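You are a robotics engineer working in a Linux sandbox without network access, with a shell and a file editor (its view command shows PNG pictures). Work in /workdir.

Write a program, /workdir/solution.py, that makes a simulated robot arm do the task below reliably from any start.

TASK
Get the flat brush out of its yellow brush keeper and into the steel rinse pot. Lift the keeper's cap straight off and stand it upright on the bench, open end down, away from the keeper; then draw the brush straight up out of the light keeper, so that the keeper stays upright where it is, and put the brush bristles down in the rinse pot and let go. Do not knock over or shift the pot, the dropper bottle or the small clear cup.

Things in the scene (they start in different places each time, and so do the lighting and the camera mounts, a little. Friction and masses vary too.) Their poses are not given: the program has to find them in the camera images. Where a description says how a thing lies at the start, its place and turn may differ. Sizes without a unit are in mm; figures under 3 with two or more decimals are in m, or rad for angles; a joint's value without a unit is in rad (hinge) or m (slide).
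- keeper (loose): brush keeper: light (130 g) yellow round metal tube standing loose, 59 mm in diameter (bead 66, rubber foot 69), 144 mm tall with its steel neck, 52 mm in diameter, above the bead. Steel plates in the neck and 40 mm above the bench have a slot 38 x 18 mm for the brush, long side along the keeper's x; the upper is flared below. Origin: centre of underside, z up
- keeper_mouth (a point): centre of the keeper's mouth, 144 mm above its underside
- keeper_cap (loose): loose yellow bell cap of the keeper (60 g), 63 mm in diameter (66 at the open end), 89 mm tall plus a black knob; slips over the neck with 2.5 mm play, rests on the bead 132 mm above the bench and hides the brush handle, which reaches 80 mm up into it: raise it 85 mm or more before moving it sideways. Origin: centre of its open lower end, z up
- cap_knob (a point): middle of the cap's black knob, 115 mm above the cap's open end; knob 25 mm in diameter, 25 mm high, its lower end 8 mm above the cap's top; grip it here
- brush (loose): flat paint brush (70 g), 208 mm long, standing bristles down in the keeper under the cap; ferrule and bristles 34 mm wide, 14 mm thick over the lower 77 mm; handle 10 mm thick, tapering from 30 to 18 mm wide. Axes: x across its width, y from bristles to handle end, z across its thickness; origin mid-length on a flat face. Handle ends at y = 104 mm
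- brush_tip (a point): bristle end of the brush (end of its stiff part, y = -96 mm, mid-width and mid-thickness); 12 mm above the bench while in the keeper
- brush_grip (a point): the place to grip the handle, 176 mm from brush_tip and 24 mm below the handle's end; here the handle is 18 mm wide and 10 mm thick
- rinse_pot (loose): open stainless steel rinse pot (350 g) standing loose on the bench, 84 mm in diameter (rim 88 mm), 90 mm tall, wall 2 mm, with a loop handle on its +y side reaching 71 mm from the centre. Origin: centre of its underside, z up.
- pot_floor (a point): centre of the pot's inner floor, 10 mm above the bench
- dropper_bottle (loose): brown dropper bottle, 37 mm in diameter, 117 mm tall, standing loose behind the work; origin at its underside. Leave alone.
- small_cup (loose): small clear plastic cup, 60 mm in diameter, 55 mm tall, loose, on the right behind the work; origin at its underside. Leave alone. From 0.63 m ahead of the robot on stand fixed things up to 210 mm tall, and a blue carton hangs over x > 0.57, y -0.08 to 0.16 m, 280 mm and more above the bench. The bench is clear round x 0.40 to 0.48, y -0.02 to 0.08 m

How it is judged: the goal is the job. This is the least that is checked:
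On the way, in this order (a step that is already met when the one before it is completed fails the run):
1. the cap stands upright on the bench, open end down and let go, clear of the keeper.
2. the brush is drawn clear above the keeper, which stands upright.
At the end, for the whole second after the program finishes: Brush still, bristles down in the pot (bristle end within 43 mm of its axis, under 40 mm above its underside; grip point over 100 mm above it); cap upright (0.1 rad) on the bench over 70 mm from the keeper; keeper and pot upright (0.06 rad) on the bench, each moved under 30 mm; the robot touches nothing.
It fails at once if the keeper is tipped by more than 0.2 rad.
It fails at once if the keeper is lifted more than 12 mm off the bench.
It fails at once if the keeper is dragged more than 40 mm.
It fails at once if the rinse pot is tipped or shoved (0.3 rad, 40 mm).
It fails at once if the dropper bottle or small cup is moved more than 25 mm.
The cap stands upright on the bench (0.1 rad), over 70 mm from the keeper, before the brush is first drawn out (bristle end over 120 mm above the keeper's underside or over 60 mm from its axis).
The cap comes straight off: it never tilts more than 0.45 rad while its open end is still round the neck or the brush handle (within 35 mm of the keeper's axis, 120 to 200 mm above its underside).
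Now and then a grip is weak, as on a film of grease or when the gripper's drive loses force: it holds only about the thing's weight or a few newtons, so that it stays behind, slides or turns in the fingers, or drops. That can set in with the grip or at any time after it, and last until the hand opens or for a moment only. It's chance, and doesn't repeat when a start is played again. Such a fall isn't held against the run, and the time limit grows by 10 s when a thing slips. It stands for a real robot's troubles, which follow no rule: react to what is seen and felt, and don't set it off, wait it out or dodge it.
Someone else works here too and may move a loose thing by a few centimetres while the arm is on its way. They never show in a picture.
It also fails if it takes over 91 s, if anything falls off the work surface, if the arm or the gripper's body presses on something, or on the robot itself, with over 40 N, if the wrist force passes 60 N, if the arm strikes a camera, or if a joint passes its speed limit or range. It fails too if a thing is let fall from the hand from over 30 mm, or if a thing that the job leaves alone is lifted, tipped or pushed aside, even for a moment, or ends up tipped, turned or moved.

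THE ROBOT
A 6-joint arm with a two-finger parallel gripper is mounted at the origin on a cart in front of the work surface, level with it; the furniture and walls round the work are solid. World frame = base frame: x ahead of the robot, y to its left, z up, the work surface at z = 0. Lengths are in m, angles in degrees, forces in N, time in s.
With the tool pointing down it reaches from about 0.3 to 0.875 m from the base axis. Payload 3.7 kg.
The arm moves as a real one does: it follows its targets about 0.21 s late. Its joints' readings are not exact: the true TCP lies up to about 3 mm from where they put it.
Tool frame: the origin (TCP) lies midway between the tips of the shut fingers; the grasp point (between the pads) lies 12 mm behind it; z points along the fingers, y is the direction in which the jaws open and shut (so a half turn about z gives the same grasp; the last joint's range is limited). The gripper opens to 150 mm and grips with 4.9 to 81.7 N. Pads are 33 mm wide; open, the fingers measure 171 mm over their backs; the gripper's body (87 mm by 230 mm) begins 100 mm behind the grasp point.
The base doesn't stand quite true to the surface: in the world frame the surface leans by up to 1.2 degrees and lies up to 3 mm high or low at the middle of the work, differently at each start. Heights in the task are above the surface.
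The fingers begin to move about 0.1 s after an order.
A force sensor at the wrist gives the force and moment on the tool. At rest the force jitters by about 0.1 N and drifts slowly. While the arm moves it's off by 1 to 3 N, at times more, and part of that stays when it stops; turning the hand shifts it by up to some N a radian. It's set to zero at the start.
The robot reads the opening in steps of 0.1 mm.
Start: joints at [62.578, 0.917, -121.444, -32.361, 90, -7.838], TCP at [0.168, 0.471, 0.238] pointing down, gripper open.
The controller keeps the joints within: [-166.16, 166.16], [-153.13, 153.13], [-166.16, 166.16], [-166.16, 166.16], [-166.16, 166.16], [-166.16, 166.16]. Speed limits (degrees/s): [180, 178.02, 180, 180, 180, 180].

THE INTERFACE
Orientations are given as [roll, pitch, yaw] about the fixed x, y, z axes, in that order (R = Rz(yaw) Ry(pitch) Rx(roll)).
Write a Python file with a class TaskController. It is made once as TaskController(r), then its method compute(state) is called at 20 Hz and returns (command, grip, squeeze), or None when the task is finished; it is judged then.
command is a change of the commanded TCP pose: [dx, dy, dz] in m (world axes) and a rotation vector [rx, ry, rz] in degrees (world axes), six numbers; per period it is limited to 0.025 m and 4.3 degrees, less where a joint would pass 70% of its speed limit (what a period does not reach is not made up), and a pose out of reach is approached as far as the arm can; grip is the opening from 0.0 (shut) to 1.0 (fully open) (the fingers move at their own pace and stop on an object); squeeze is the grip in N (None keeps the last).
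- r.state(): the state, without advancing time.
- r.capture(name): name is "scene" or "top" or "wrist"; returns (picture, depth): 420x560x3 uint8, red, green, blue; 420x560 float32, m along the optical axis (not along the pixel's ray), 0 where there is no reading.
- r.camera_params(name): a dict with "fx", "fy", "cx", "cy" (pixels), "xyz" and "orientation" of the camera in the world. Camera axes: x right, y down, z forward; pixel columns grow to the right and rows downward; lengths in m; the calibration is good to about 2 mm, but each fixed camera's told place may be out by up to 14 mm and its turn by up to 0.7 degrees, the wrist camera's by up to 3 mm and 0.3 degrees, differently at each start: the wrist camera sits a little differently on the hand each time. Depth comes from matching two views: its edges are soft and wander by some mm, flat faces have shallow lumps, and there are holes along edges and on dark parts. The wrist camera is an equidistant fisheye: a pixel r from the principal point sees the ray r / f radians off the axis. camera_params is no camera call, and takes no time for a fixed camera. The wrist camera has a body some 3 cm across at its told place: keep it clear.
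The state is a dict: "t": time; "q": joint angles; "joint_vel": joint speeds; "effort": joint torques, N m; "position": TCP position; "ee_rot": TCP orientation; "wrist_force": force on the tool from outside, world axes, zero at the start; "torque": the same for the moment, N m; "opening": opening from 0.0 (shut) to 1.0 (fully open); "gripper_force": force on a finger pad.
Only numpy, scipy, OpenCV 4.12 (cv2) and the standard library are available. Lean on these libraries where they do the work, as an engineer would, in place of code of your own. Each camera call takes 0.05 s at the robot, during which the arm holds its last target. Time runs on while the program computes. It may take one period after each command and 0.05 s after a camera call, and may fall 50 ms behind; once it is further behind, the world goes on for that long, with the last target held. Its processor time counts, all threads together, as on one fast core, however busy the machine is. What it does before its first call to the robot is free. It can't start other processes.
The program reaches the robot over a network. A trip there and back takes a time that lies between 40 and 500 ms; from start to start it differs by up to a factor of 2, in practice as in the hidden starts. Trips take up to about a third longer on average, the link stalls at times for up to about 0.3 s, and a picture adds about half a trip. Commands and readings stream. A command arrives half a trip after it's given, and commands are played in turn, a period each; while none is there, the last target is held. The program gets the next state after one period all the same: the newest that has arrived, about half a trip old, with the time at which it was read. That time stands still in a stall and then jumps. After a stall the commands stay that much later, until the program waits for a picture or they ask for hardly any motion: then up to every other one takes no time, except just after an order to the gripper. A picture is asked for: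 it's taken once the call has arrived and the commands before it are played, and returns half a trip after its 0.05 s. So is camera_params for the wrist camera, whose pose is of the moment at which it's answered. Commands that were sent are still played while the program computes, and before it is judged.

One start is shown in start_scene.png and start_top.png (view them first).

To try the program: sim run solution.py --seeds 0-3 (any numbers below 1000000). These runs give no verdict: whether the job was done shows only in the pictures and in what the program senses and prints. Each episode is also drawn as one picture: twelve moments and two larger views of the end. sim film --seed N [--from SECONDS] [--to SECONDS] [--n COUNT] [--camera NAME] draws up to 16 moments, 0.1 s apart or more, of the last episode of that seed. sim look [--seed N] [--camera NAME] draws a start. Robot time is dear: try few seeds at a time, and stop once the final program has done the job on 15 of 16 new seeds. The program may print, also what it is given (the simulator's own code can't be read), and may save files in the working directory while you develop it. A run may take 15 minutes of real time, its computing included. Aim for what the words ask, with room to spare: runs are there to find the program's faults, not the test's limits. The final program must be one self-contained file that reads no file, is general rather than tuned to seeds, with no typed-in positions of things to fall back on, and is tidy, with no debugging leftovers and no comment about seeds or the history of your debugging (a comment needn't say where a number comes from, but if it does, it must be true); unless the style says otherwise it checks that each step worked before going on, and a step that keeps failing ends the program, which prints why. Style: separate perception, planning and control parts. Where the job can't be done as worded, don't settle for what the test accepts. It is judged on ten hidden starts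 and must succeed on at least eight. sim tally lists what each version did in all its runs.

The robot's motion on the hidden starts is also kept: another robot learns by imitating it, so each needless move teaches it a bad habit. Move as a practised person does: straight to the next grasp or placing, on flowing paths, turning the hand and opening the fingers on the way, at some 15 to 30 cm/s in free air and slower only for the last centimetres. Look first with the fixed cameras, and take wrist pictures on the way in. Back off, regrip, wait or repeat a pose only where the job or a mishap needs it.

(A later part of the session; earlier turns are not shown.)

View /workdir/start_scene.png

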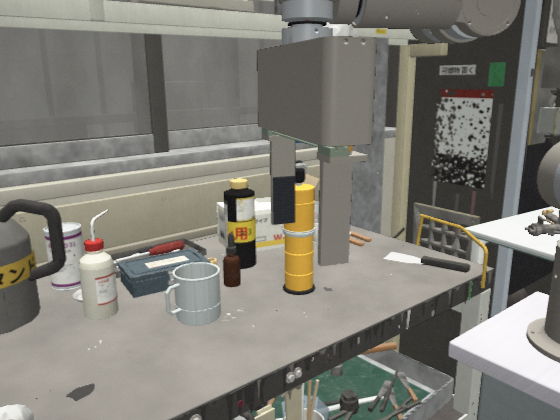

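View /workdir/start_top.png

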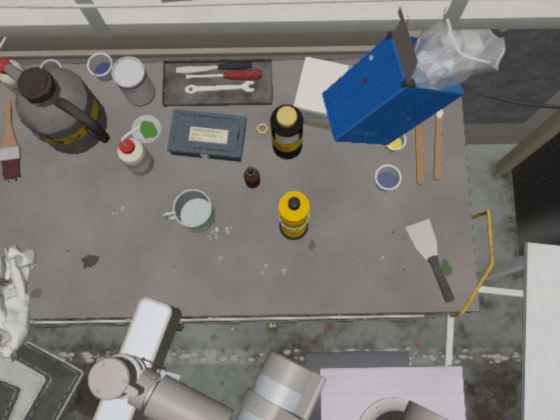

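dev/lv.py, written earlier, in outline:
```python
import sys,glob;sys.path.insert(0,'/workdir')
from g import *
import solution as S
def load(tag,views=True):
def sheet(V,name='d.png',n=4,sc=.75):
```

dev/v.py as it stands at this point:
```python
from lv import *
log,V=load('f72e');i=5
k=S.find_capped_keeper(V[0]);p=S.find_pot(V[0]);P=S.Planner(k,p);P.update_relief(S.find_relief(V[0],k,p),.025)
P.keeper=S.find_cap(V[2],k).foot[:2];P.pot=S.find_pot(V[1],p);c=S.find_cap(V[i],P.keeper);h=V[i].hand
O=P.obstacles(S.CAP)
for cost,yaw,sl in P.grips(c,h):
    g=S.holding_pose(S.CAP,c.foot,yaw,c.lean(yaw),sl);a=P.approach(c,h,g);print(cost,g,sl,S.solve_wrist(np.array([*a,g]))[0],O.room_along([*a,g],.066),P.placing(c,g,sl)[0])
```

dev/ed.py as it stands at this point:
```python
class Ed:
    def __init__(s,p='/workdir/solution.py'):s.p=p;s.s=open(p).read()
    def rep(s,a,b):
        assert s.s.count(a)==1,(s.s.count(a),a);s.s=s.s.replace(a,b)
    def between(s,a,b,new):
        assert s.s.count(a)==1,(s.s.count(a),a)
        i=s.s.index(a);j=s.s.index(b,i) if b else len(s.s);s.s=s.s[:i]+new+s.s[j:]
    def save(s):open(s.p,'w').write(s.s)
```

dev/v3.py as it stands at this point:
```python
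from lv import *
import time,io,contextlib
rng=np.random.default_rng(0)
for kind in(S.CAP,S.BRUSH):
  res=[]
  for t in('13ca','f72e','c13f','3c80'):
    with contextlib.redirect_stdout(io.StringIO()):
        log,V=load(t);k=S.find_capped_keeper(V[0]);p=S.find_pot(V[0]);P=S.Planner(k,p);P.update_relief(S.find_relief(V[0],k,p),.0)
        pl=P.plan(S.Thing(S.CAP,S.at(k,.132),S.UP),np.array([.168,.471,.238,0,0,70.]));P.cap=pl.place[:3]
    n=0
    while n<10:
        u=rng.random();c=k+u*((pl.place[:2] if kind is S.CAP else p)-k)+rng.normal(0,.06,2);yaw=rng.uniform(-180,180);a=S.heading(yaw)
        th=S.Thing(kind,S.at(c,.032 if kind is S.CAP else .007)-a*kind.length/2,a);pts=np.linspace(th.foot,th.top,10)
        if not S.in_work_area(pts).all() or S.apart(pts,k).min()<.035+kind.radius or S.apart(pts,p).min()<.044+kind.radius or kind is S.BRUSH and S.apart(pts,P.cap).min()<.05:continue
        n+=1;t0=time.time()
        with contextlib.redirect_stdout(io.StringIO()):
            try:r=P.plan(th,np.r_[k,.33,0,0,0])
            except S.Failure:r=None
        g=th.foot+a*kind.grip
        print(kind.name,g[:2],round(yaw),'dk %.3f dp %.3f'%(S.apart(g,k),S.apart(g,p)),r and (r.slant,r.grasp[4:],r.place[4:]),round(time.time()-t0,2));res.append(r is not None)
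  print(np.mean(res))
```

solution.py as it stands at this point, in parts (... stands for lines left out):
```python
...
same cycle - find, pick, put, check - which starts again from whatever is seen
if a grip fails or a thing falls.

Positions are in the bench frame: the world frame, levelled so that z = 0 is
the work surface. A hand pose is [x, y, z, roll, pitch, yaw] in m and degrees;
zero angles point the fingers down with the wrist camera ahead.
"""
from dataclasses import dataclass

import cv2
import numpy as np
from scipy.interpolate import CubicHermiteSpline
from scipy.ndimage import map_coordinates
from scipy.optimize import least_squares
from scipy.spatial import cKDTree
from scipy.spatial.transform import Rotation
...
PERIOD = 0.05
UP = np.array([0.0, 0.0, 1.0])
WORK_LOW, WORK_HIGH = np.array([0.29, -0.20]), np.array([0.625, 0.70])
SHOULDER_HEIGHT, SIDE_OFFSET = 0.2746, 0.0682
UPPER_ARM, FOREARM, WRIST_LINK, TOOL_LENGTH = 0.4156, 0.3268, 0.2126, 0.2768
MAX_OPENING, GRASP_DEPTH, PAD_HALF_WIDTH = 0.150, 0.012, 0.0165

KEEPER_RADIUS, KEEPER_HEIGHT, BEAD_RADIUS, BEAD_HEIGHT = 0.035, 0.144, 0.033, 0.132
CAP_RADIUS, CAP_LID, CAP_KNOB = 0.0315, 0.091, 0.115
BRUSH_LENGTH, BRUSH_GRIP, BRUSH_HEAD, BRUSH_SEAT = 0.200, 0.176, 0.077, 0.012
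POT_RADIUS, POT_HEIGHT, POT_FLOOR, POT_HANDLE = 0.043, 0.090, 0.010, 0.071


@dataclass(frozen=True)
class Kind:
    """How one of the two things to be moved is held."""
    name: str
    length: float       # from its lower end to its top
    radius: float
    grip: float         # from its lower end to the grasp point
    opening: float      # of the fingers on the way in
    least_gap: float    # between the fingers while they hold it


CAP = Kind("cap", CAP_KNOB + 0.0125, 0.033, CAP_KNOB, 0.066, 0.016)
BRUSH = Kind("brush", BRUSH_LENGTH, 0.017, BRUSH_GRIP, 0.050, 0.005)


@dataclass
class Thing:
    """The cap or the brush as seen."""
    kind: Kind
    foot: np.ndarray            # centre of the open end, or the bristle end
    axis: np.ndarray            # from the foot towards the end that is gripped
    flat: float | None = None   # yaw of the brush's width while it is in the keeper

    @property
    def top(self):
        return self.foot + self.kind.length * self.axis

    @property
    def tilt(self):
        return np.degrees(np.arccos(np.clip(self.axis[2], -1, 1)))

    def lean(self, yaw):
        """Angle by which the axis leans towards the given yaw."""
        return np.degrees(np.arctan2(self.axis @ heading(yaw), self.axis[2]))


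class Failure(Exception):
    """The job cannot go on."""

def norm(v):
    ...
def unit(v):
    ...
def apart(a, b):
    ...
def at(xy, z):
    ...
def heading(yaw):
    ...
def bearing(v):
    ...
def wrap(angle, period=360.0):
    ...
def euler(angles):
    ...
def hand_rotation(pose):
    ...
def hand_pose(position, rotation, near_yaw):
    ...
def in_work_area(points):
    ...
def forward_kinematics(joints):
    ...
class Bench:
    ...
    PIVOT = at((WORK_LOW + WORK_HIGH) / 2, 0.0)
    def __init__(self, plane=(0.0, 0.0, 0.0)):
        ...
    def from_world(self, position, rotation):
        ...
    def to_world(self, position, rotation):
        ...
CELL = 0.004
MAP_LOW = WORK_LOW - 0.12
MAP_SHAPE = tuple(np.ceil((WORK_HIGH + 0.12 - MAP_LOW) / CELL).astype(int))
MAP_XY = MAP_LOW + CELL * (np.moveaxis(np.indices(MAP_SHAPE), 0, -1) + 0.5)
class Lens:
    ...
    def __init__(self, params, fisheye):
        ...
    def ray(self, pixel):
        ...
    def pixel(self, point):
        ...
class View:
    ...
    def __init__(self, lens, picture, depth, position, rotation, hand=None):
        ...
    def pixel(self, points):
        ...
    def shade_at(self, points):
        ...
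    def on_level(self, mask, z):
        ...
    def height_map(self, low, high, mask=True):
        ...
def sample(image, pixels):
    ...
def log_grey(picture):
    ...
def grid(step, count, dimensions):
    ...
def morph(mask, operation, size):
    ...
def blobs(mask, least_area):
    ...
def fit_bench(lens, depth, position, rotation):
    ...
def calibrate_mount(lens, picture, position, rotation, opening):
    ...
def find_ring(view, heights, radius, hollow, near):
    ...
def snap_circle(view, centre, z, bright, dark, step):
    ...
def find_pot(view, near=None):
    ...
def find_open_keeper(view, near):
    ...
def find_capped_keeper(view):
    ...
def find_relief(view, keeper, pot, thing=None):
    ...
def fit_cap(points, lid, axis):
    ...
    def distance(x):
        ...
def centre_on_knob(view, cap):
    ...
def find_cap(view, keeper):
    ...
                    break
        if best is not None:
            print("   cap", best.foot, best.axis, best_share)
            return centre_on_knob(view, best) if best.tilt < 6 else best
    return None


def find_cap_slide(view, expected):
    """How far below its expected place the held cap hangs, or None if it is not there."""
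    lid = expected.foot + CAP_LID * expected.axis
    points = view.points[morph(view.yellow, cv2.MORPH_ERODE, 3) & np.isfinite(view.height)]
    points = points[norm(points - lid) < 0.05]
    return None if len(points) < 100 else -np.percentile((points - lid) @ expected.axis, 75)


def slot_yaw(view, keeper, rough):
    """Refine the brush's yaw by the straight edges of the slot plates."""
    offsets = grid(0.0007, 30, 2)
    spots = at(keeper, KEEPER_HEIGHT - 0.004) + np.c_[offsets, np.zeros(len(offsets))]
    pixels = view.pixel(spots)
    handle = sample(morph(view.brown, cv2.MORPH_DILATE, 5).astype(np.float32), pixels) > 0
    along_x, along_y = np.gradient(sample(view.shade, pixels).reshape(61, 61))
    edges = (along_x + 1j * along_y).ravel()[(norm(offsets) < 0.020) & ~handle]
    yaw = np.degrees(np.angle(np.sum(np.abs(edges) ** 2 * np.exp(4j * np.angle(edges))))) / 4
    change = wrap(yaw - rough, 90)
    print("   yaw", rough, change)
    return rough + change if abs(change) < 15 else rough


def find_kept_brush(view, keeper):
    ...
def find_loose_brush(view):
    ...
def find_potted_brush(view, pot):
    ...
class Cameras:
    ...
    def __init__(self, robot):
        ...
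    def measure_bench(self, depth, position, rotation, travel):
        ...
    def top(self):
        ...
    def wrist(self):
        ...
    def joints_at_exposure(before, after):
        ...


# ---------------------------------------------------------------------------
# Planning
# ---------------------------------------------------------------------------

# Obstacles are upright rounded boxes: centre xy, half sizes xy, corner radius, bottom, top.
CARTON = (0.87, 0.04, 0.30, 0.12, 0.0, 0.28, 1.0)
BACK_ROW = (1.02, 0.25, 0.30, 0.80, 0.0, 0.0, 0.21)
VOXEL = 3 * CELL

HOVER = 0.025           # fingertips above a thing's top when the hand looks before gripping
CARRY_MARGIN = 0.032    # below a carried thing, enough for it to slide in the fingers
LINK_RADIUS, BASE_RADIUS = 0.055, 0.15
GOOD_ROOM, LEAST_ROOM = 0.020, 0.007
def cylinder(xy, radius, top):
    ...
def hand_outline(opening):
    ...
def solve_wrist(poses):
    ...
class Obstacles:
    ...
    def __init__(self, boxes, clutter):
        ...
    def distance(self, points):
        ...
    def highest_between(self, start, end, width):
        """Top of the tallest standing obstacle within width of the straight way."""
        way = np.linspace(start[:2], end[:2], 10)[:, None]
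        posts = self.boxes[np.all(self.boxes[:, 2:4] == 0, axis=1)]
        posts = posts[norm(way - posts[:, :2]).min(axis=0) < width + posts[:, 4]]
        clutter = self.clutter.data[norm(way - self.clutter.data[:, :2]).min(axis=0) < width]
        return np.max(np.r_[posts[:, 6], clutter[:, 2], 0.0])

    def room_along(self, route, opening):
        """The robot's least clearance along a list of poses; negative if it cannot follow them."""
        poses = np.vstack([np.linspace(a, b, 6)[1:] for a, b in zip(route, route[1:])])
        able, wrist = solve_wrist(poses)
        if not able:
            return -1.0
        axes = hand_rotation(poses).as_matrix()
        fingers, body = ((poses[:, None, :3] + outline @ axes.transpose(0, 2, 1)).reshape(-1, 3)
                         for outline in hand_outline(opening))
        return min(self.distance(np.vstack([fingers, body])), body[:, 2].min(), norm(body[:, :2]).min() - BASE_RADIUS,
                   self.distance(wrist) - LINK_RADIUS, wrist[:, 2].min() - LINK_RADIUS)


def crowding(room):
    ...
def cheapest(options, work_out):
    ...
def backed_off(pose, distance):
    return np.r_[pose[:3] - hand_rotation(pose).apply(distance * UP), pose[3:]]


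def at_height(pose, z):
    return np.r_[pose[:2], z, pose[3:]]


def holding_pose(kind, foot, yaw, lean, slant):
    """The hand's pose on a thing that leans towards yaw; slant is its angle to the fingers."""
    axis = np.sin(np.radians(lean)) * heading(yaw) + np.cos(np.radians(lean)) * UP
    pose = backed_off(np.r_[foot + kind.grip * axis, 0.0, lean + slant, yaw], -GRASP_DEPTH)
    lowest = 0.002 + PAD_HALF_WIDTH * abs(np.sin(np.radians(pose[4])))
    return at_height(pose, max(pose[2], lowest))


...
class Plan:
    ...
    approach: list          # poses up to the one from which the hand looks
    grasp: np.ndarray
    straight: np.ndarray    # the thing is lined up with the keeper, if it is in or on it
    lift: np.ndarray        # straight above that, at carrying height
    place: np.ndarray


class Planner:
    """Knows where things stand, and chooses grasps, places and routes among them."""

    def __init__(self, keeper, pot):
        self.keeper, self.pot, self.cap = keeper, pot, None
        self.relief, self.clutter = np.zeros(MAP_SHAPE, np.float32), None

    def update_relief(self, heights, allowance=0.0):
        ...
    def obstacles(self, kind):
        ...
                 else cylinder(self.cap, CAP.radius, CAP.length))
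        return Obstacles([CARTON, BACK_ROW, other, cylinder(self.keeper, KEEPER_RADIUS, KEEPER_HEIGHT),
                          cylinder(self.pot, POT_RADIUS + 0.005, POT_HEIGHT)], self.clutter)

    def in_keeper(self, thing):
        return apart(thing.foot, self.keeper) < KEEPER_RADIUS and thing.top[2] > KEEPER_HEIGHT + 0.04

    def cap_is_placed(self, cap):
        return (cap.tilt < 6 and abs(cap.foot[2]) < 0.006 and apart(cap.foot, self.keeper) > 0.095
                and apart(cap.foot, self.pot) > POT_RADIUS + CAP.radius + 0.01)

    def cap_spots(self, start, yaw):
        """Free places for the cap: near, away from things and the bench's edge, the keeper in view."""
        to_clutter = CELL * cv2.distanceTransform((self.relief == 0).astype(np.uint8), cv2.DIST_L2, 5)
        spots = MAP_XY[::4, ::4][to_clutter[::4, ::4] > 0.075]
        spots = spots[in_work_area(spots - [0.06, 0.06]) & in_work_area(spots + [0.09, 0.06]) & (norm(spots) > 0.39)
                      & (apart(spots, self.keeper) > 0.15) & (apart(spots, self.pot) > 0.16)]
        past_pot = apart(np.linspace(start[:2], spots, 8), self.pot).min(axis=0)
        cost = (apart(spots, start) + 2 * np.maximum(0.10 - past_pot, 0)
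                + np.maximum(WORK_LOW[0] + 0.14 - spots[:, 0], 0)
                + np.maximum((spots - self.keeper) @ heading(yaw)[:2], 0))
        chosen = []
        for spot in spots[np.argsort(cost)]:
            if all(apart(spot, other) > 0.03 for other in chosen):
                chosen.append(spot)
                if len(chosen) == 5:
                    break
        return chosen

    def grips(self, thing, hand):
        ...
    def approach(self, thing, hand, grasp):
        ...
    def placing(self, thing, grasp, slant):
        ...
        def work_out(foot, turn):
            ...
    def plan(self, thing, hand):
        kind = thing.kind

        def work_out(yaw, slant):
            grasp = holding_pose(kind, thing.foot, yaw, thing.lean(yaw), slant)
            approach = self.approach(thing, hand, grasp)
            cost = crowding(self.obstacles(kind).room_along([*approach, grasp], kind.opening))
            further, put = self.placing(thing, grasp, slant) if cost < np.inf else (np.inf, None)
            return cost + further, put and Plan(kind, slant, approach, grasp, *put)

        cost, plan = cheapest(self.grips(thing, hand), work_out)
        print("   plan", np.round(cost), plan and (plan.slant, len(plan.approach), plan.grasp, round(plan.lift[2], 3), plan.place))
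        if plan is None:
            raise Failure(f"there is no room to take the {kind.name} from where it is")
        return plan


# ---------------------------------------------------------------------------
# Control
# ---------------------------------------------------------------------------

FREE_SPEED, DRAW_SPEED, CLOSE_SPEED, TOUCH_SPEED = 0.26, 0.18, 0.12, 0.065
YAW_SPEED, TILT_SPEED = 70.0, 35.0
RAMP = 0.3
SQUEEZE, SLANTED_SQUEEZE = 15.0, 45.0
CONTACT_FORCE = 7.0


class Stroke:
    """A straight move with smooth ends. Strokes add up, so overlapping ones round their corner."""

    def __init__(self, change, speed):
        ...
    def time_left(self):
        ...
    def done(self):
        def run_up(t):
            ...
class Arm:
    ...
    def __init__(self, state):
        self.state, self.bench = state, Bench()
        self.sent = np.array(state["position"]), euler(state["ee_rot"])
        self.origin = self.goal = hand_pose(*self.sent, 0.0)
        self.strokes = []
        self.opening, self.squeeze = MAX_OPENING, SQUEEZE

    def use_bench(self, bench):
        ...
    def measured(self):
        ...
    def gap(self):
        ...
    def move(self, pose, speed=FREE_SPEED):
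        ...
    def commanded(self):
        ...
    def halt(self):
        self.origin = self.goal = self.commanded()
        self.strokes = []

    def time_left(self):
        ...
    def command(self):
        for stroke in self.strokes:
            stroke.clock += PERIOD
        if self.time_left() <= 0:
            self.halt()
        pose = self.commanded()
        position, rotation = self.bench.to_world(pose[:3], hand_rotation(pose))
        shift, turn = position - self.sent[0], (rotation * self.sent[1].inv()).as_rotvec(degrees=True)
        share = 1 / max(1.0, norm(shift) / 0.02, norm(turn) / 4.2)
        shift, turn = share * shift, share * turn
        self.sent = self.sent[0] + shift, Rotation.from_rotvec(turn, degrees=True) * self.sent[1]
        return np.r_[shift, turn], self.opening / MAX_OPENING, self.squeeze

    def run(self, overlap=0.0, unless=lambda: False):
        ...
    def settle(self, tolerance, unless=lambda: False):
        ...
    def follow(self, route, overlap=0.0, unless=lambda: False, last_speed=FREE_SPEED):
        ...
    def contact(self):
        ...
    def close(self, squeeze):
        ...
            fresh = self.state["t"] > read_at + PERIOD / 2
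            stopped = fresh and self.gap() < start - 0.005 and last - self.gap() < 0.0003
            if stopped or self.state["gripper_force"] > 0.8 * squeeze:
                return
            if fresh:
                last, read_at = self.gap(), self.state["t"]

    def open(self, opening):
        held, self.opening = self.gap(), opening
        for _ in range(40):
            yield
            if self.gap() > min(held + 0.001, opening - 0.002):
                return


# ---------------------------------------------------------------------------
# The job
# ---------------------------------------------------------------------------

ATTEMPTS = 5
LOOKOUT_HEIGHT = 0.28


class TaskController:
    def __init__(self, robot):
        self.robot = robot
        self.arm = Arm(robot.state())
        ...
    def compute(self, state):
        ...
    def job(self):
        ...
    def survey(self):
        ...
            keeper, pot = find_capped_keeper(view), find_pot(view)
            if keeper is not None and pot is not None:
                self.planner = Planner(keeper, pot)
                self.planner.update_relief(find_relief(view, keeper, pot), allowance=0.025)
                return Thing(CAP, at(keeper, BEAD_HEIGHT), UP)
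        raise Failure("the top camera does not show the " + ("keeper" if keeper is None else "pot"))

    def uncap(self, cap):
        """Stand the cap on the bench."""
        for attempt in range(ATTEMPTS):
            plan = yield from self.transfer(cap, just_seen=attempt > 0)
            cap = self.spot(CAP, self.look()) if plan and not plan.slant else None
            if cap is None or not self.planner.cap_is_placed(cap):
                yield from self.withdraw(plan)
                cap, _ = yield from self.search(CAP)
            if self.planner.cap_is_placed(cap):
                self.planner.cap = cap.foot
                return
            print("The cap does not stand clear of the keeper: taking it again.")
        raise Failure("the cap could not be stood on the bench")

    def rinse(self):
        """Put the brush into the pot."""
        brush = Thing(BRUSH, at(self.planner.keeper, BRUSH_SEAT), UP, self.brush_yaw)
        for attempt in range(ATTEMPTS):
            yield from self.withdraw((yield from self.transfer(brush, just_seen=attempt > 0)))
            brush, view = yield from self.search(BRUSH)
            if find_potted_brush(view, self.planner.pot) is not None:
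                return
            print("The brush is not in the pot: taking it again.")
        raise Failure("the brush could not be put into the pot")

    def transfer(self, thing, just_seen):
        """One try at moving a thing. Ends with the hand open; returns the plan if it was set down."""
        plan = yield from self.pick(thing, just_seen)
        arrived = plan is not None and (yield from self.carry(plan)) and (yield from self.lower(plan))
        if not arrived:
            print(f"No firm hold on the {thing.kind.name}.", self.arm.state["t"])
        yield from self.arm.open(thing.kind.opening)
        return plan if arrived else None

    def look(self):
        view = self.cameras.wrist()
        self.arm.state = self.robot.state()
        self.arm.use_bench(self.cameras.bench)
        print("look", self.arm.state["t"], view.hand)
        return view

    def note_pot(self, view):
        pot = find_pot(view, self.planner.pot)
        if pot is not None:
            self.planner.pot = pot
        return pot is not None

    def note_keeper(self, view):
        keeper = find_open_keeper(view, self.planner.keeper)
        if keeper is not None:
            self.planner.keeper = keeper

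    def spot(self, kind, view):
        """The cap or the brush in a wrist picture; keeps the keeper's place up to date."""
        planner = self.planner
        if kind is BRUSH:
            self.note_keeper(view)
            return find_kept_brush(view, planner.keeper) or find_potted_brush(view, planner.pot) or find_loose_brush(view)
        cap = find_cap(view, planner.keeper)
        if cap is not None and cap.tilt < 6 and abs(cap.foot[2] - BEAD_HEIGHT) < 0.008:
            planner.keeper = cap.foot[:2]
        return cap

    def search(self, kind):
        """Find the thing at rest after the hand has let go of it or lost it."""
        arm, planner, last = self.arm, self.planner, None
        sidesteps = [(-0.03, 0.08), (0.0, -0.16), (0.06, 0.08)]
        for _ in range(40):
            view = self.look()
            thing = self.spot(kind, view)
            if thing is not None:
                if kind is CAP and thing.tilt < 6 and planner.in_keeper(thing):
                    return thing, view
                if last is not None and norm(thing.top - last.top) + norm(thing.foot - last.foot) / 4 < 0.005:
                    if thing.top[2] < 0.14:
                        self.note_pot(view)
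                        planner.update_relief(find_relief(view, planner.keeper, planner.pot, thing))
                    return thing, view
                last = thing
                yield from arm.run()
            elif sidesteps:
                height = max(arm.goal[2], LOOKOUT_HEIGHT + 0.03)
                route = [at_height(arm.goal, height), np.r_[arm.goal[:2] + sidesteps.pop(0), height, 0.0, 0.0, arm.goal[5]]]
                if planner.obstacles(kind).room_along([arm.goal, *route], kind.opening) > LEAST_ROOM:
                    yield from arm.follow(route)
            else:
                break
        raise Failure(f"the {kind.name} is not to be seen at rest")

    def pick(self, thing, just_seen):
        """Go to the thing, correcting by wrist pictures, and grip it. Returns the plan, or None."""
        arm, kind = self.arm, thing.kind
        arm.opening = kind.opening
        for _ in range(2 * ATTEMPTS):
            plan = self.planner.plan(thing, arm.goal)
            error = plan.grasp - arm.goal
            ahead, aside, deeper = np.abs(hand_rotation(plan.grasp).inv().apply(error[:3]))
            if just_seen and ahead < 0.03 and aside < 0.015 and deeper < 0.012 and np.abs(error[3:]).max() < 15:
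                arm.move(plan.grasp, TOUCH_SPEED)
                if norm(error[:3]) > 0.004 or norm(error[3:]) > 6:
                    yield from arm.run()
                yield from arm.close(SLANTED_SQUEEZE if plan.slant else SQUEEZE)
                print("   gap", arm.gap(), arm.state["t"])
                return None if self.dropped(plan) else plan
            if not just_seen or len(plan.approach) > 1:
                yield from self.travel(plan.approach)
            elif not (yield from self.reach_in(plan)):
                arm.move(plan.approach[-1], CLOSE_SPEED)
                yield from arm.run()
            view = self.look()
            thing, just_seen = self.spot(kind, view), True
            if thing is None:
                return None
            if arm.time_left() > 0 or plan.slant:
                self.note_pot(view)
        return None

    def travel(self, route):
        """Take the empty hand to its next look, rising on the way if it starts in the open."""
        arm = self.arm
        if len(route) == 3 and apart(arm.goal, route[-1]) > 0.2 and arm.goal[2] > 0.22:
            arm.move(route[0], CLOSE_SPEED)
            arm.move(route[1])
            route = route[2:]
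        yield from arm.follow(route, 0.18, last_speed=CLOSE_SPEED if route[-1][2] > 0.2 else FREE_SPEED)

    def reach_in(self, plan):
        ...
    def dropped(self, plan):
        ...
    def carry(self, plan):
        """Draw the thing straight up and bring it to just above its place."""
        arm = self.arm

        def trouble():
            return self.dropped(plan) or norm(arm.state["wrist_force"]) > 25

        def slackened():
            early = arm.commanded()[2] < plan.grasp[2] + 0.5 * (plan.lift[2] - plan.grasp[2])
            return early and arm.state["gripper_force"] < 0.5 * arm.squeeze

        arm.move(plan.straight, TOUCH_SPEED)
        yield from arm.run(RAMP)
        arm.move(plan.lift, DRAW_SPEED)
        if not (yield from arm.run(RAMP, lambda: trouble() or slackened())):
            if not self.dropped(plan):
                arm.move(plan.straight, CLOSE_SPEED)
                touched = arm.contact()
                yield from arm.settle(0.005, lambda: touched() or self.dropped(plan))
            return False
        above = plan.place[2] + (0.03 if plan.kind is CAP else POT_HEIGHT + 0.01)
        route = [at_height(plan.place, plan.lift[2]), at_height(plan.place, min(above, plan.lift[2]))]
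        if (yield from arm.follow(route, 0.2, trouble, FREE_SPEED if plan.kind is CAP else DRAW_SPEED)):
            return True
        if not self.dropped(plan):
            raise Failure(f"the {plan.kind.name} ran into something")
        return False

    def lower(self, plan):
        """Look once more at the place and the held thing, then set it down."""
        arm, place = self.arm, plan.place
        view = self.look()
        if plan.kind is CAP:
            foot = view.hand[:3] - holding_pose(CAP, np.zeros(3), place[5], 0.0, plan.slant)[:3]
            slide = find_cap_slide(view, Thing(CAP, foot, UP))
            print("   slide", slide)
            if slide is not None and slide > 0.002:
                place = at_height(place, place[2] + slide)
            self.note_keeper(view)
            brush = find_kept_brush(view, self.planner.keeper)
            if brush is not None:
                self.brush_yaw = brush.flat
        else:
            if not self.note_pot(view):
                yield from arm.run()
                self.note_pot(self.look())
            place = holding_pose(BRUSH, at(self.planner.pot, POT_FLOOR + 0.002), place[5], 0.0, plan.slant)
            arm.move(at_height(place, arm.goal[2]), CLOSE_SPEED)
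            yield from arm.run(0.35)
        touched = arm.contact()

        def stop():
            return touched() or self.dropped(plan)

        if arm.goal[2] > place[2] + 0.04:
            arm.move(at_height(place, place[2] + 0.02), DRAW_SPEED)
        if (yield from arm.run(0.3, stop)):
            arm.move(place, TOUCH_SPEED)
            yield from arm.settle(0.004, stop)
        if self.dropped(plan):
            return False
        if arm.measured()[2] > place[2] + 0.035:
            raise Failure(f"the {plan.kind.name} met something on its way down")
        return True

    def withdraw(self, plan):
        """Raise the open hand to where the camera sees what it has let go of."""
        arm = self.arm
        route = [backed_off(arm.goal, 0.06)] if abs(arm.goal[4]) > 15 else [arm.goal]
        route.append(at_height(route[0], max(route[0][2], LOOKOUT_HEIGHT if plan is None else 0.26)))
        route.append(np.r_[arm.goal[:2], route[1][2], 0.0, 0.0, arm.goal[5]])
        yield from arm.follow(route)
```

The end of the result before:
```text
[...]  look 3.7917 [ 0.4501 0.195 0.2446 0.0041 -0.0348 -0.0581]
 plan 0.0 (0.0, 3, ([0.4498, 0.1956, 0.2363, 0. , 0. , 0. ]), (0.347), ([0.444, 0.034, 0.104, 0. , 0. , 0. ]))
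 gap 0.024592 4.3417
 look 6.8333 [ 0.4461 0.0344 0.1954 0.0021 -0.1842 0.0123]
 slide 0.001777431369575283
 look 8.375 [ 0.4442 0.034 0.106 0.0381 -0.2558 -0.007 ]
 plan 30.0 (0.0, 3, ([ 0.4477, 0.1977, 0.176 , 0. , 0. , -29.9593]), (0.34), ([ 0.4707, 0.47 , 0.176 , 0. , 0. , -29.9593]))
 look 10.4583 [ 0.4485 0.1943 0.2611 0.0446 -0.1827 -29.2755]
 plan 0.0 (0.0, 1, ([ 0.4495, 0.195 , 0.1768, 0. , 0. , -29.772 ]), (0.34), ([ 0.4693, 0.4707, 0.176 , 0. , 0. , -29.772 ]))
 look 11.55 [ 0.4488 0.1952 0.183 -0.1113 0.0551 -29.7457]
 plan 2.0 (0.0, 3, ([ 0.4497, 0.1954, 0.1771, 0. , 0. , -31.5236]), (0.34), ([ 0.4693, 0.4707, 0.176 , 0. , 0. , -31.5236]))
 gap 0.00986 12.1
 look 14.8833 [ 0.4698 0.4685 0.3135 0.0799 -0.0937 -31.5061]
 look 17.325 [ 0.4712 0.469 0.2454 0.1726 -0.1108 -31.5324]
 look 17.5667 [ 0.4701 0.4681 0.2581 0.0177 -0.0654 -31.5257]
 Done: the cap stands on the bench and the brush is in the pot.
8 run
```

```bash
cd /workdir/dev; cat > scan.py <<'E'
from lv import *
import os
for f in sorted(glob.glob('logs/*.pkl'))[int(sys.argv[1]):]:
    log,_=load(os.path.basename(f)[:-4],False);t0=None;out=[];low=None
    for st,p,o in log:
        F=st['gripper_force']
        if o>0:
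            if t0 and low:out.append((round(t0,1),low))
            t0=low=None
        elif t0 is None and F>10:t0=st['t']
        elif t0 and F<12 and low is None:low=(round(st['t']-t0,2),round(F,1),round(st['opening']*150))
    print(f[-8:-4],out,end='; ')
E
python3 scan.py 0; echo; cat > v.py <<'E'
from lv import *
im=np.full((800,800,3),255,'u1');X=lambda P:np.int32(np.c_[(0.25-P[:,1])*2000,(0.8-P[:,0])*2000])
for t in('5298','7ca4','8692'):
  for v in load(t)[1][1:]:
    h=cv2.cvtColor(v.picture,cv2.COLOR_RGB2HSV);b=S.morph((h[...,0]>100)&(h[...,0]<115)&(h[...,1]>170)&(v.height>.25),cv2.MORPH_ERODE,7)
    P=v.points[b]
    for (x,y),z in zip(X(P),P[:,2]):
        if 0<=x<800 and 0<=y<800:im[y,x]=dv(np.array([[z]]),.28,.5)[0,0]
cv2.rectangle(im,(180,0),(660,460),(0,0,0));cv2.imwrite('d.png',im)
speedplot(['7ca4','0fbb','21c5','5298'])
E
python3 v.py
```

View /workdir/dev/d.png

View /workdir/dev/w.png

```text
851d []; bb42 []; ceee []; 2838 [(3.8, (0.19, 4.2, 25))]; 4258 [(3.3, (0.15, 7.0, 25))]; e83c []; f3bf []; 0442 []; c13f []; 188b []; 3c80 []; 3fe6 []; 666a []; 13ca [(3.8, (1.2, 0.0, 26))]; 5840 [(5.1, (1.0, 0.0, 26))]; 93ed [(3.9, (0.9, 0.0, 26))]; f72e [(3.8, (1.05, 3.3, 25))]; 0fbb []; 232a []; 5298 []; 7ca4 []; 21c5 [(4.6, (0.2, 4.1, 25))]; 5eca []; b9fa [(4.3, (0.21, 9.8, 25))]; 8692 [];
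```

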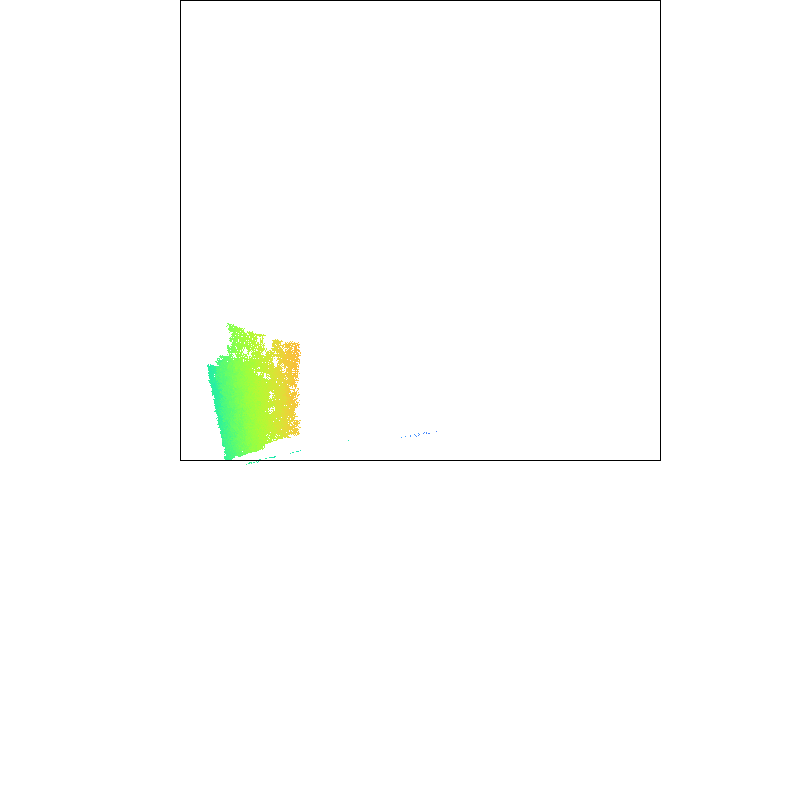

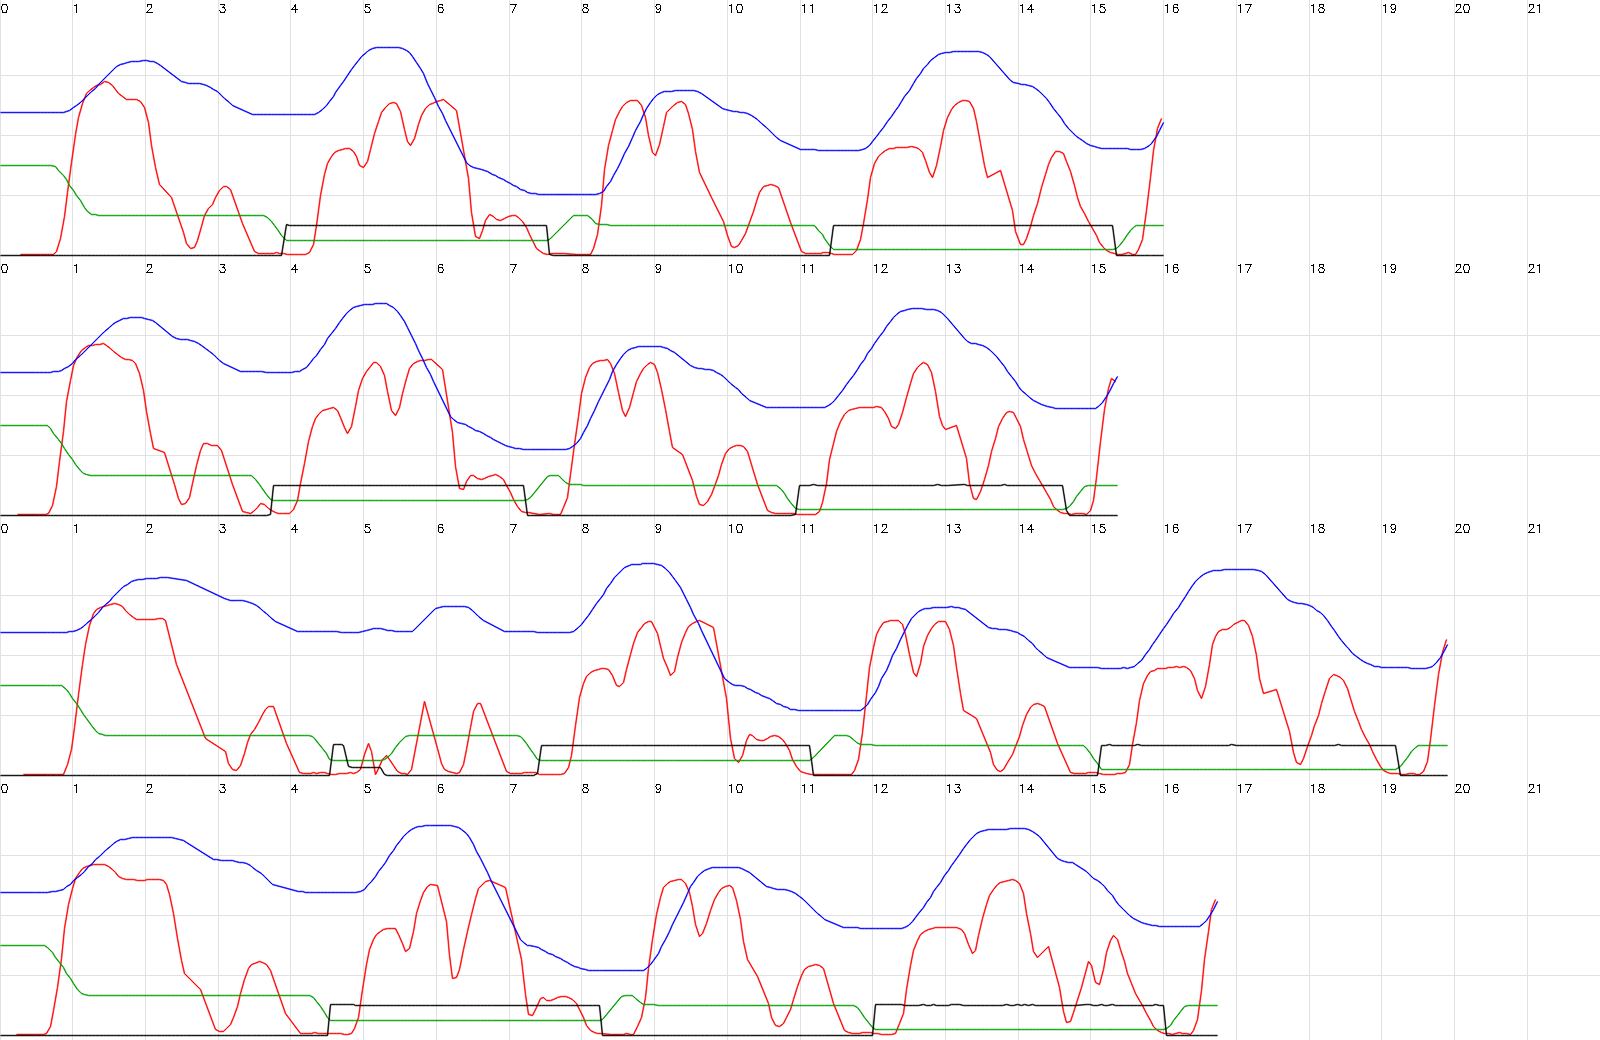

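```bash
cd /workdir; python3 - <<'E'
import sys;sys.path.insert(0,'dev')
from ed import Ed
e=Ed();rep=e.rep;between=e.between
between("@dataclass(frozen=True)\nclass Kind","@dataclass\nclass Thing",'''@dataclass(frozen=True)
class Kind:
    """Sizes of one of the two things to be moved."""
    name: str
    length: float
    radius: float
    lying_height: float     # of its axis when it lies on the bench
    least_gap: float        # between the fingers while they hold it
    grips: tuple            # (distance from its foot, finger opening); the first is the proper one

    @property
    def opening(self):
        return self.grips[0][1]


CAP = Kind("cap", CAP_KNOB + 0.0125, 0.033, 0.033, 0.016, ((CAP_KNOB, 0.066), (0.060, 0.095)))
BRUSH = Kind("brush", BRUSH_LENGTH, 0.017, 0.007, 0.005, ((BRUSH_GRIP, 0.050), (0.150, 0.050), (0.125, 0.050)))


''')
rep("CARTON = (0.87, 0.04, 0.30, 0.12, 0.0, 0.28, 1.0)","CARTON = (0.87, 0.04, 0.28, 0.10, 0.02, 0.28, 1.0)")
between("def holding_pose","class Planner",'''@dataclass(frozen=True)
class Hold:
    """How a thing sits in the hand. Its axis lies in the plane between the jaws."""
    grip: float         # along its axis from its foot to the grasp point
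    opening: float      # of the fingers before and after
    slant: float        # angle between the thing and the fingers
    shift: float = 0.0  # of the grasp point off the axis, to keep the fingers off the bench

    def pose(self, foot, yaw, lean=0.0):
        """The hand's pose on a thing that leans towards yaw."""
        along = hand_rotation(np.array([0, 0, 0, 0, lean, yaw])).apply([self.shift, 0.0, -self.grip])
        return backed_off(np.r_[foot + along, 0.0, lean + self.slant, yaw], -GRASP_DEPTH)

    def off_the_bench(self, foot, yaw, lean):
        pose = self.pose(foot, yaw, lean)
        short = 0.003 + PAD_HALF_WIDTH * abs(np.sin(np.radians(pose[4]))) - pose[2]
        return replace(self, shift=-short / np.sin(np.radians(lean))) if short > 0 and abs(lean) > 45 else self


@dataclass
class Plan:
    """One pick and put."""
    kind: Kind
    hold: Hold
    approach: list          # poses up to the one from which the hand looks
    grasp: np.ndarray
    straight: np.ndarray    # the thing is lined up with the keeper, if it is in or on it
    lift: np.ndarray        # straight above that, at carrying height
    place: np.ndarray
    upright: bool = True    # False if the thing is only laid down where there is more room


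''')
rep("from dataclasses import dataclass","from dataclasses import dataclass, replace")
between("    def cap_spots(self","# ----",'''    def free_spots(self, start, radius, count):
        """Places with that much room: near, away from the bench's edge, the keeper in the camera's view."""
        to_clutter = CELL * cv2.distanceTransform((self.relief == 0).astype(np.uint8), cv2.DIST_L2, 5)
        spots = MAP_XY[::4, ::4][to_clutter[::4, ::4] > radius]
        spots = spots[in_work_area(spots - 0.06) & in_work_area(spots + [0.09, 0.06]) & (norm(spots) > 0.39)]
        for other, size in ((self.keeper, 0.075), (self.pot, 0.085), (self.cap, 0.05)):
            if other is not None:
                spots = spots[apart(spots, other) > radius + size]
        past_pot = apart(np.linspace(start[:2], spots, 8), self.pot).min(axis=0)
        cost = (apart(spots, start) + 2 * np.maximum(0.10 - past_pot, 0)
                + np.maximum(WORK_LOW[0] + 0.14 - spots[:, 0], 0) + np.maximum(spots[:, 0] - self.keeper[0], 0))
        chosen = []
        for spot in spots[np.argsort(cost)]:
            if all(apart(spot, other) > 0.6 * radius for other in chosen):
                chosen.append(spot)
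                if len(chosen) == count:
                    break
        return chosen

    def grips(self, thing, hand, shares=(0.5, 0.6, 0.4, 0.7, 0.8, 0.9)):
        """Ways (cost, hold, yaw) to take the thing. One far from upright is taken slantwise:
        the hand takes a share of its tilt, and tilts by the rest to stand it up."""
        proper = Hold(*thing.kind.grips[0], 0.0)
        if thing.flat is not None:
            yaws = wrap(thing.flat, 180) + 90 * np.arange(-2, 4)
            return [(abs(yaw - hand[5]) + 200 * (i % 2), proper, yaw) for i, yaw in enumerate(yaws)]
        if thing.tilt < 12:
            return [(abs(yaw), proper, yaw) for yaw in np.arange(-90.0, 91.0, 15.0)]
        grips = thing.kind.grips
        if thing.tilt < 45:
            grips, shares = grips[:1], (0.0, 0.5, 1.0)
        options = []
        for yaw in bearing(-thing.axis) + 180 * np.arange(-2, 3):
            lean = thing.lean(yaw)
            for (i, grip), (j, share) in product(enumerate(grips), enumerate(shares)):
                hold = Hold(*grip, -share * lean).off_the_bench(thing.foot, yaw, lean)
                unseen = 60 * (hold.slant < 0)
                if -150 < yaw < 210:
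                    options.append((abs(yaw - hand[5]) / 3 + 40 * i + 25 * j + unseen, hold, yaw))
        return options

    def picking(self, thing, hand, hold, yaw):
        """Cost, approach and grasp. The approach ends where the hand looks at the thing from above."""
        kind, obstacles, slant = thing.kind, self.obstacles(thing.kind), np.radians(hold.slant)
        grasp = hold.pose(thing.foot, yaw, thing.lean(yaw))
        beyond = min((kind.length - hold.grip) * np.cos(slant), 0.03) + kind.radius * abs(np.sin(slant))
        approach = [backed_off(grasp, beyond + GRASP_DEPTH + HOVER)]
        away = approach[0] - hand
        if norm(away[:2]) > 0.06 or away[2] > 0.012 or np.abs(away[3:]).max() > 25:
            tallest = obstacles.highest_between(hand, approach[0], 0.07)
            height = max(tallest + 0.03, approach[0][2] + 0.05, hand[2], 0.22)
            approach = [at_height(hand, height), at_height(approach[0], height), *approach]
        return crowding(obstacles.room_along([*approach, grasp], hold.opening)), approach, grasp

    def carrying(self, kind, hold, straight, place, hang):
        """Cost and lift pose of the way from straight to place; the thing reaches hang below the TCP."""
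        obstacles = self.obstacles(kind)
        if obstacles.room_along([backed_off(place, 0.05), place], hold.opening, steps=2) < LEAST_ROOM:
            return np.inf, None
        tallest = obstacles.highest_between(straight, place, kind.length if hold.slant else kind.radius + 0.025)
        lift = at_height(straight, max(tallest + CARRY_MARGIN + hang, straight[2] + 0.03))
        route = [straight, lift, at_height(place, lift[2]), place]
        return crowding(obstacles.room_along(route, hold.opening)), lift

    def stand_up(self, thing, hand, grips):
        """The best plan that stands the cap on the bench or the brush in the pot, or None."""
        kind = thing.kind
        feet = ([at(spot, 0.001) for spot in self.free_spots(thing.foot, 0.075, 4)] if kind is CAP
                else [at(self.pot, POT_FLOOR + 0.002)])

        def take(hold, yaw):
            cost, approach, grasp = self.picking(thing, hand, hold, yaw)
            if cost == np.inf:
                return cost, None
            straight = hold.pose(at(self.keeper, thing.foot[2] + 0.0003 * thing.tilt), yaw) if self.in_keeper(thing) else grasp

            def put(foot, turn):
                place = hold.pose(foot, yaw + turn)
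                further, lift = self.carrying(kind, hold, straight, place, place[2] - foot[2])
                return further, Plan(kind, hold, approach, grasp, straight, lift, place)

            turns = np.arange(-180, 181, 20) if hold.slant else np.arange(-90, 91, 15)
            further, plan = cheapest([(abs(turn) / (3 if hold.slant else 1) + 5 * rank, foot, turn)
                                      for rank, foot in enumerate(feet) for turn in turns], put)
            return cost + further, plan

        return cheapest(grips, take)[1]

    def shift_aside(self, thing, hand):
        """A plan that lays a hemmed-in thing down where it can be taken slantwise, or None."""
        kind = thing.kind
        picks = []
        for base, hold, yaw in self.grips(thing, hand, shares=(1.0, 0.75, 1.25)):
            cost, approach, grasp = self.picking(thing, hand, hold, yaw)
            if cost < np.inf:
                picks.append((base + cost, hold, approach, grasp))
        picks.sort(key=lambda pick: pick[0])
        for spot in self.free_spots(thing.foot, kind.length / 2 + 0.03, 6) if picks else []:
            for turn in sorted(range(-180, 180, 30), key=abs):
                axis = heading(bearing(thing.axis) + turn)
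                laid = Thing(kind, at(spot, kind.lying_height + 0.001) - axis * kind.length / 2, axis)
                above = np.r_[spot, 0.3, 0.0, 0.0, hand[5]]
                if self.stand_up(laid, above, [grip for grip in self.grips(laid, above, (0.5,)) if grip[1].slant > 0][:1]) is None:
                    continue
                for _, hold, approach, grasp in picks[:6]:
                    place = hold.pose(laid.foot, grasp[5] + turn, laid.lean(grasp[5] + turn))
                    cost, lift = self.carrying(kind, hold, grasp, place, 2 * kind.radius)
                    if cost < np.inf:
                        return Plan(kind, hold, approach, grasp, grasp, lift, place, upright=False)
        return None

    def plan(self, thing, hand):
        plan = self.stand_up(thing, hand, self.grips(thing, hand))
        if plan is None and thing.tilt > 45:
            plan = self.shift_aside(thing, hand)
        print("   plan", plan and (plan.hold, plan.upright, len(plan.approach), plan.grasp, round(plan.lift[2], 3), plan.place))
        if plan is None:
            raise Failure(f"there is no room to take the {thing.kind.name} from where it is")
        return plan


''')
rep("from dataclasses import dataclass, replace\n","from dataclasses import dataclass, replace\nfrom itertools import product\n")
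rep("def room_along(self, route, opening):","def room_along(self, route, opening, steps=5):")
rep("np.linspace(a, b, 6)[1:]","np.linspace(a, b, steps + 1)[1:]")
# control
rep('''        self.strokes = []
        self.opening, self.squeeze''','''        self.strokes, self.hurried = [], 0
        self.opening, self.squeeze''')
rep('''        for stroke in self.strokes:
            stroke.clock += PERIOD
''','''        for stroke in self.strokes:
            stroke.clock += PERIOD * (HURRY if self.hurried else 1.0)
        self.hurried = max(self.hurried - 1, 0)
''')
rep("RAMP = 0.3\n","RAMP = 0.3\nHURRY = 1.7     # strokes run this much faster round a picture, to make up for the commands it holds back\n")
rep("0.26, 0.18, 0.12, 0.065","0.26, 0.18, 0.14, 0.07")
between("    def open(self, opening):","# ----",'''    def open(self, opening, until_gap):
        self.opening = opening
        for _ in range(40):
            yield
            if self.gap() > until_gap:
                return


''')
between("    def uncap(self, cap):","    def note_pot",'''    def uncap(self, cap):
        """Stand the cap on the bench."""
        planner = self.planner
        for attempt in range(ATTEMPTS):
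            placed = yield from self.transfer(cap, just_seen=attempt > 0)
            cap = self.spot(CAP, self.look()) if abs(self.arm.goal[4]) < 15 else None
            if cap is None or not (planner.cap_is_seated(cap) or placed and planner.cap_is_placed(cap)):
                yield from self.withdraw()
                cap, _ = yield from self.search(CAP)
            if planner.cap_is_placed(cap):
                planner.cap = cap.foot
                return
            print("The cap does not stand clear of the keeper yet: taking it again.")
        raise Failure("the cap could not be stood on the bench")

    def rinse(self):
        """Put the brush into the pot."""
        brush = Thing(BRUSH, at(self.planner.keeper, BRUSH_SEAT), UP, self.brush_yaw)
        for attempt in range(ATTEMPTS):
            placed = yield from self.transfer(brush, just_seen=attempt > 0)
            brush = None if placed else self.spot(BRUSH, self.look())
            if brush is None or brush.flat is None or brush.foot[2] > BRUSH_SEAT + 0.005:
                yield from self.withdraw()
                brush, view = yield from self.search(BRUSH)
                if find_potted_brush(view, self.planner.pot) is not None:
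                    return
            print("The brush is not in the pot yet: taking it again.")
        raise Failure("the brush could not be put into the pot")

    def transfer(self, thing, just_seen):
        """One try at moving a thing. Ends with the hand open; returns whether it was set down."""
        arm = self.arm
        plan = yield from self.pick(thing, just_seen)
        opening = thing.kind.opening if plan is None else plan.hold.opening
        if plan is not None and (yield from self.carry(plan)) and (yield from self.lower(plan)):
            yield from arm.open(opening, until_gap=arm.gap() + 0.001)
            return True
        print(f"No firm hold on the {thing.kind.name}.", arm.state["t"])
        yield from arm.open(opening, until_gap=opening - 0.02)
        return False

    def look(self):
        view = self.cameras.wrist()
        self.arm.state = self.robot.state()
        self.arm.use_bench(self.cameras.bench)
        print("look", self.arm.state["t"], view.hand)
        return view

    def look_in_passing(self):
        if self.arm.time_left() > 0:
            self.arm.hurried = 2
            while self.arm.hurried:
                yield
            self.arm.hurried = 3
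        return self.look()

''')
rep('''    def cap_is_placed''','''    def cap_is_seated(self, cap):
        return cap.tilt < 6 and abs(cap.foot[2] - BEAD_HEIGHT) < 0.008

    def cap_is_placed''')
rep("if cap is not None and cap.tilt < 6 and abs(cap.foot[2] - BEAD_HEIGHT) < 0.008:","if cap is not None and planner.cap_is_seated(cap):")
rep("if kind is CAP and thing.tilt < 6 and planner.in_keeper(thing):","if kind is CAP and planner.cap_is_seated(thing):")
rep('''        arm.opening = kind.opening
        for _ in range(2 * ATTEMPTS):
            plan = self.planner.plan(thing, arm.goal)
''','''        for _ in range(2 * ATTEMPTS):
            plan = self.planner.plan(thing, arm.goal)
            arm.opening = plan.hold.opening
''')
rep('''            view = self.look()
            thing, just_seen''','''            view = yield from self.look_in_passing()
            thing, just_seen''')
rep("            if arm.time_left() > 0 or plan.slant:\n","            if arm.hurried:\n")
rep("arm.follow(route, 0.18, last_speed=CLOSE_SPEED if route[-1][2] > 0.2 else FREE_SPEED)","arm.follow(route, 0.35, last_speed=CLOSE_SPEED)")
rep("arm.follow(route, 0.2, trouble,","arm.follow(route, 0.35, trouble,")
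rep("above = plan.place[2] + (0.03 if plan.kind is CAP else POT_HEIGHT + 0.01)","above = plan.place[2] + (POT_HEIGHT + 0.01 if plan.kind is BRUSH and plan.upright else 0.03)")
rep("FREE_SPEED if plan.kind is CAP else DRAW_SPEED)","0.22 if plan.kind is CAP else DRAW_SPEED)")
between("    def lower(self, plan):","        touched = arm.contact()\n\n        def stop",'''    def lower(self, plan):
        """Look once more at the place and the held thing, then set it down."""
        arm, place = self.arm, plan.place
        if plan.upright and plan.kind is CAP:
            view = yield from self.look_in_passing()
            slide = find_cap_slide(view, view.hand[:3] - plan.hold.pose(np.zeros(3), place[5])[:3])
            print("   slide", slide)
            if slide > 0.002:
                place = at_height(place, place[2] + slide)
            self.note_keeper(view)
            brush = find_kept_brush(view, self.planner.keeper)
            if brush is not None:
                self.brush_yaw = brush.flat
        elif plan.upright:
            if not self.note_pot((yield from self.look_in_passing())):
                yield from arm.run()
                self.note_pot(self.look())
            place = plan.hold.pose(at(self.planner.pot, POT_FLOOR + 0.002), place[5])
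            arm.move(at_height(place, arm.goal[2]), CLOSE_SPEED)
            yield from arm.run(0.3)
''')
between("def find_cap_slide","def slot_yaw",'''def find_cap_slide(view, foot):
    """How far the held cap hangs below where its foot is expected; zero if its lid does not show."""
    lid = foot + CAP_LID * UP
    points = view.points[morph(view.yellow, cv2.MORPH_ERODE, 3) & np.isfinite(view.height)]
    points = points[norm(points - lid) < 0.05]
    return lid[2] - np.percentile(points[:, 2], 75) if len(points) > 100 else 0.0


''')
rep("            if slide > 0.002:","            if slide > 0.002 and not plan.hold.slant:")
rep("def withdraw(self, plan):","def withdraw(self):")
rep("LOOKOUT_HEIGHT if plan is None else 0.26","LOOKOUT_HEIGHT")
rep("LOOKOUT_HEIGHT = 0.28","LOOKOUT_HEIGHT = 0.265")
rep("LOOKOUT_HEIGHT + 0.03","LOOKOUT_HEIGHT + 0.05")
e.s=e.s.replace("plan.slant","plan.hold.slant")
e.save()
E
cd dev; sed -i 's/r and (r.slant,r.grasp\[4:\],r.place\[4:\])/r and (r.upright,r.hold.grip,round(r.hold.slant),r.grasp[4:],r.place[4:])/' v3.py; python3 v3.py | sed 's/array//g;s/np.float64//g'
```

```text
Traceback (most recent call last):
  File "/workdir/dev/v3.py", line 19, in <module>
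    g=th.foot+a*kind.grip
                ^^^^^^^^^
AttributeError: 'Kind' object has no attribute 'grip'. Did you mean: 'grips'?
```

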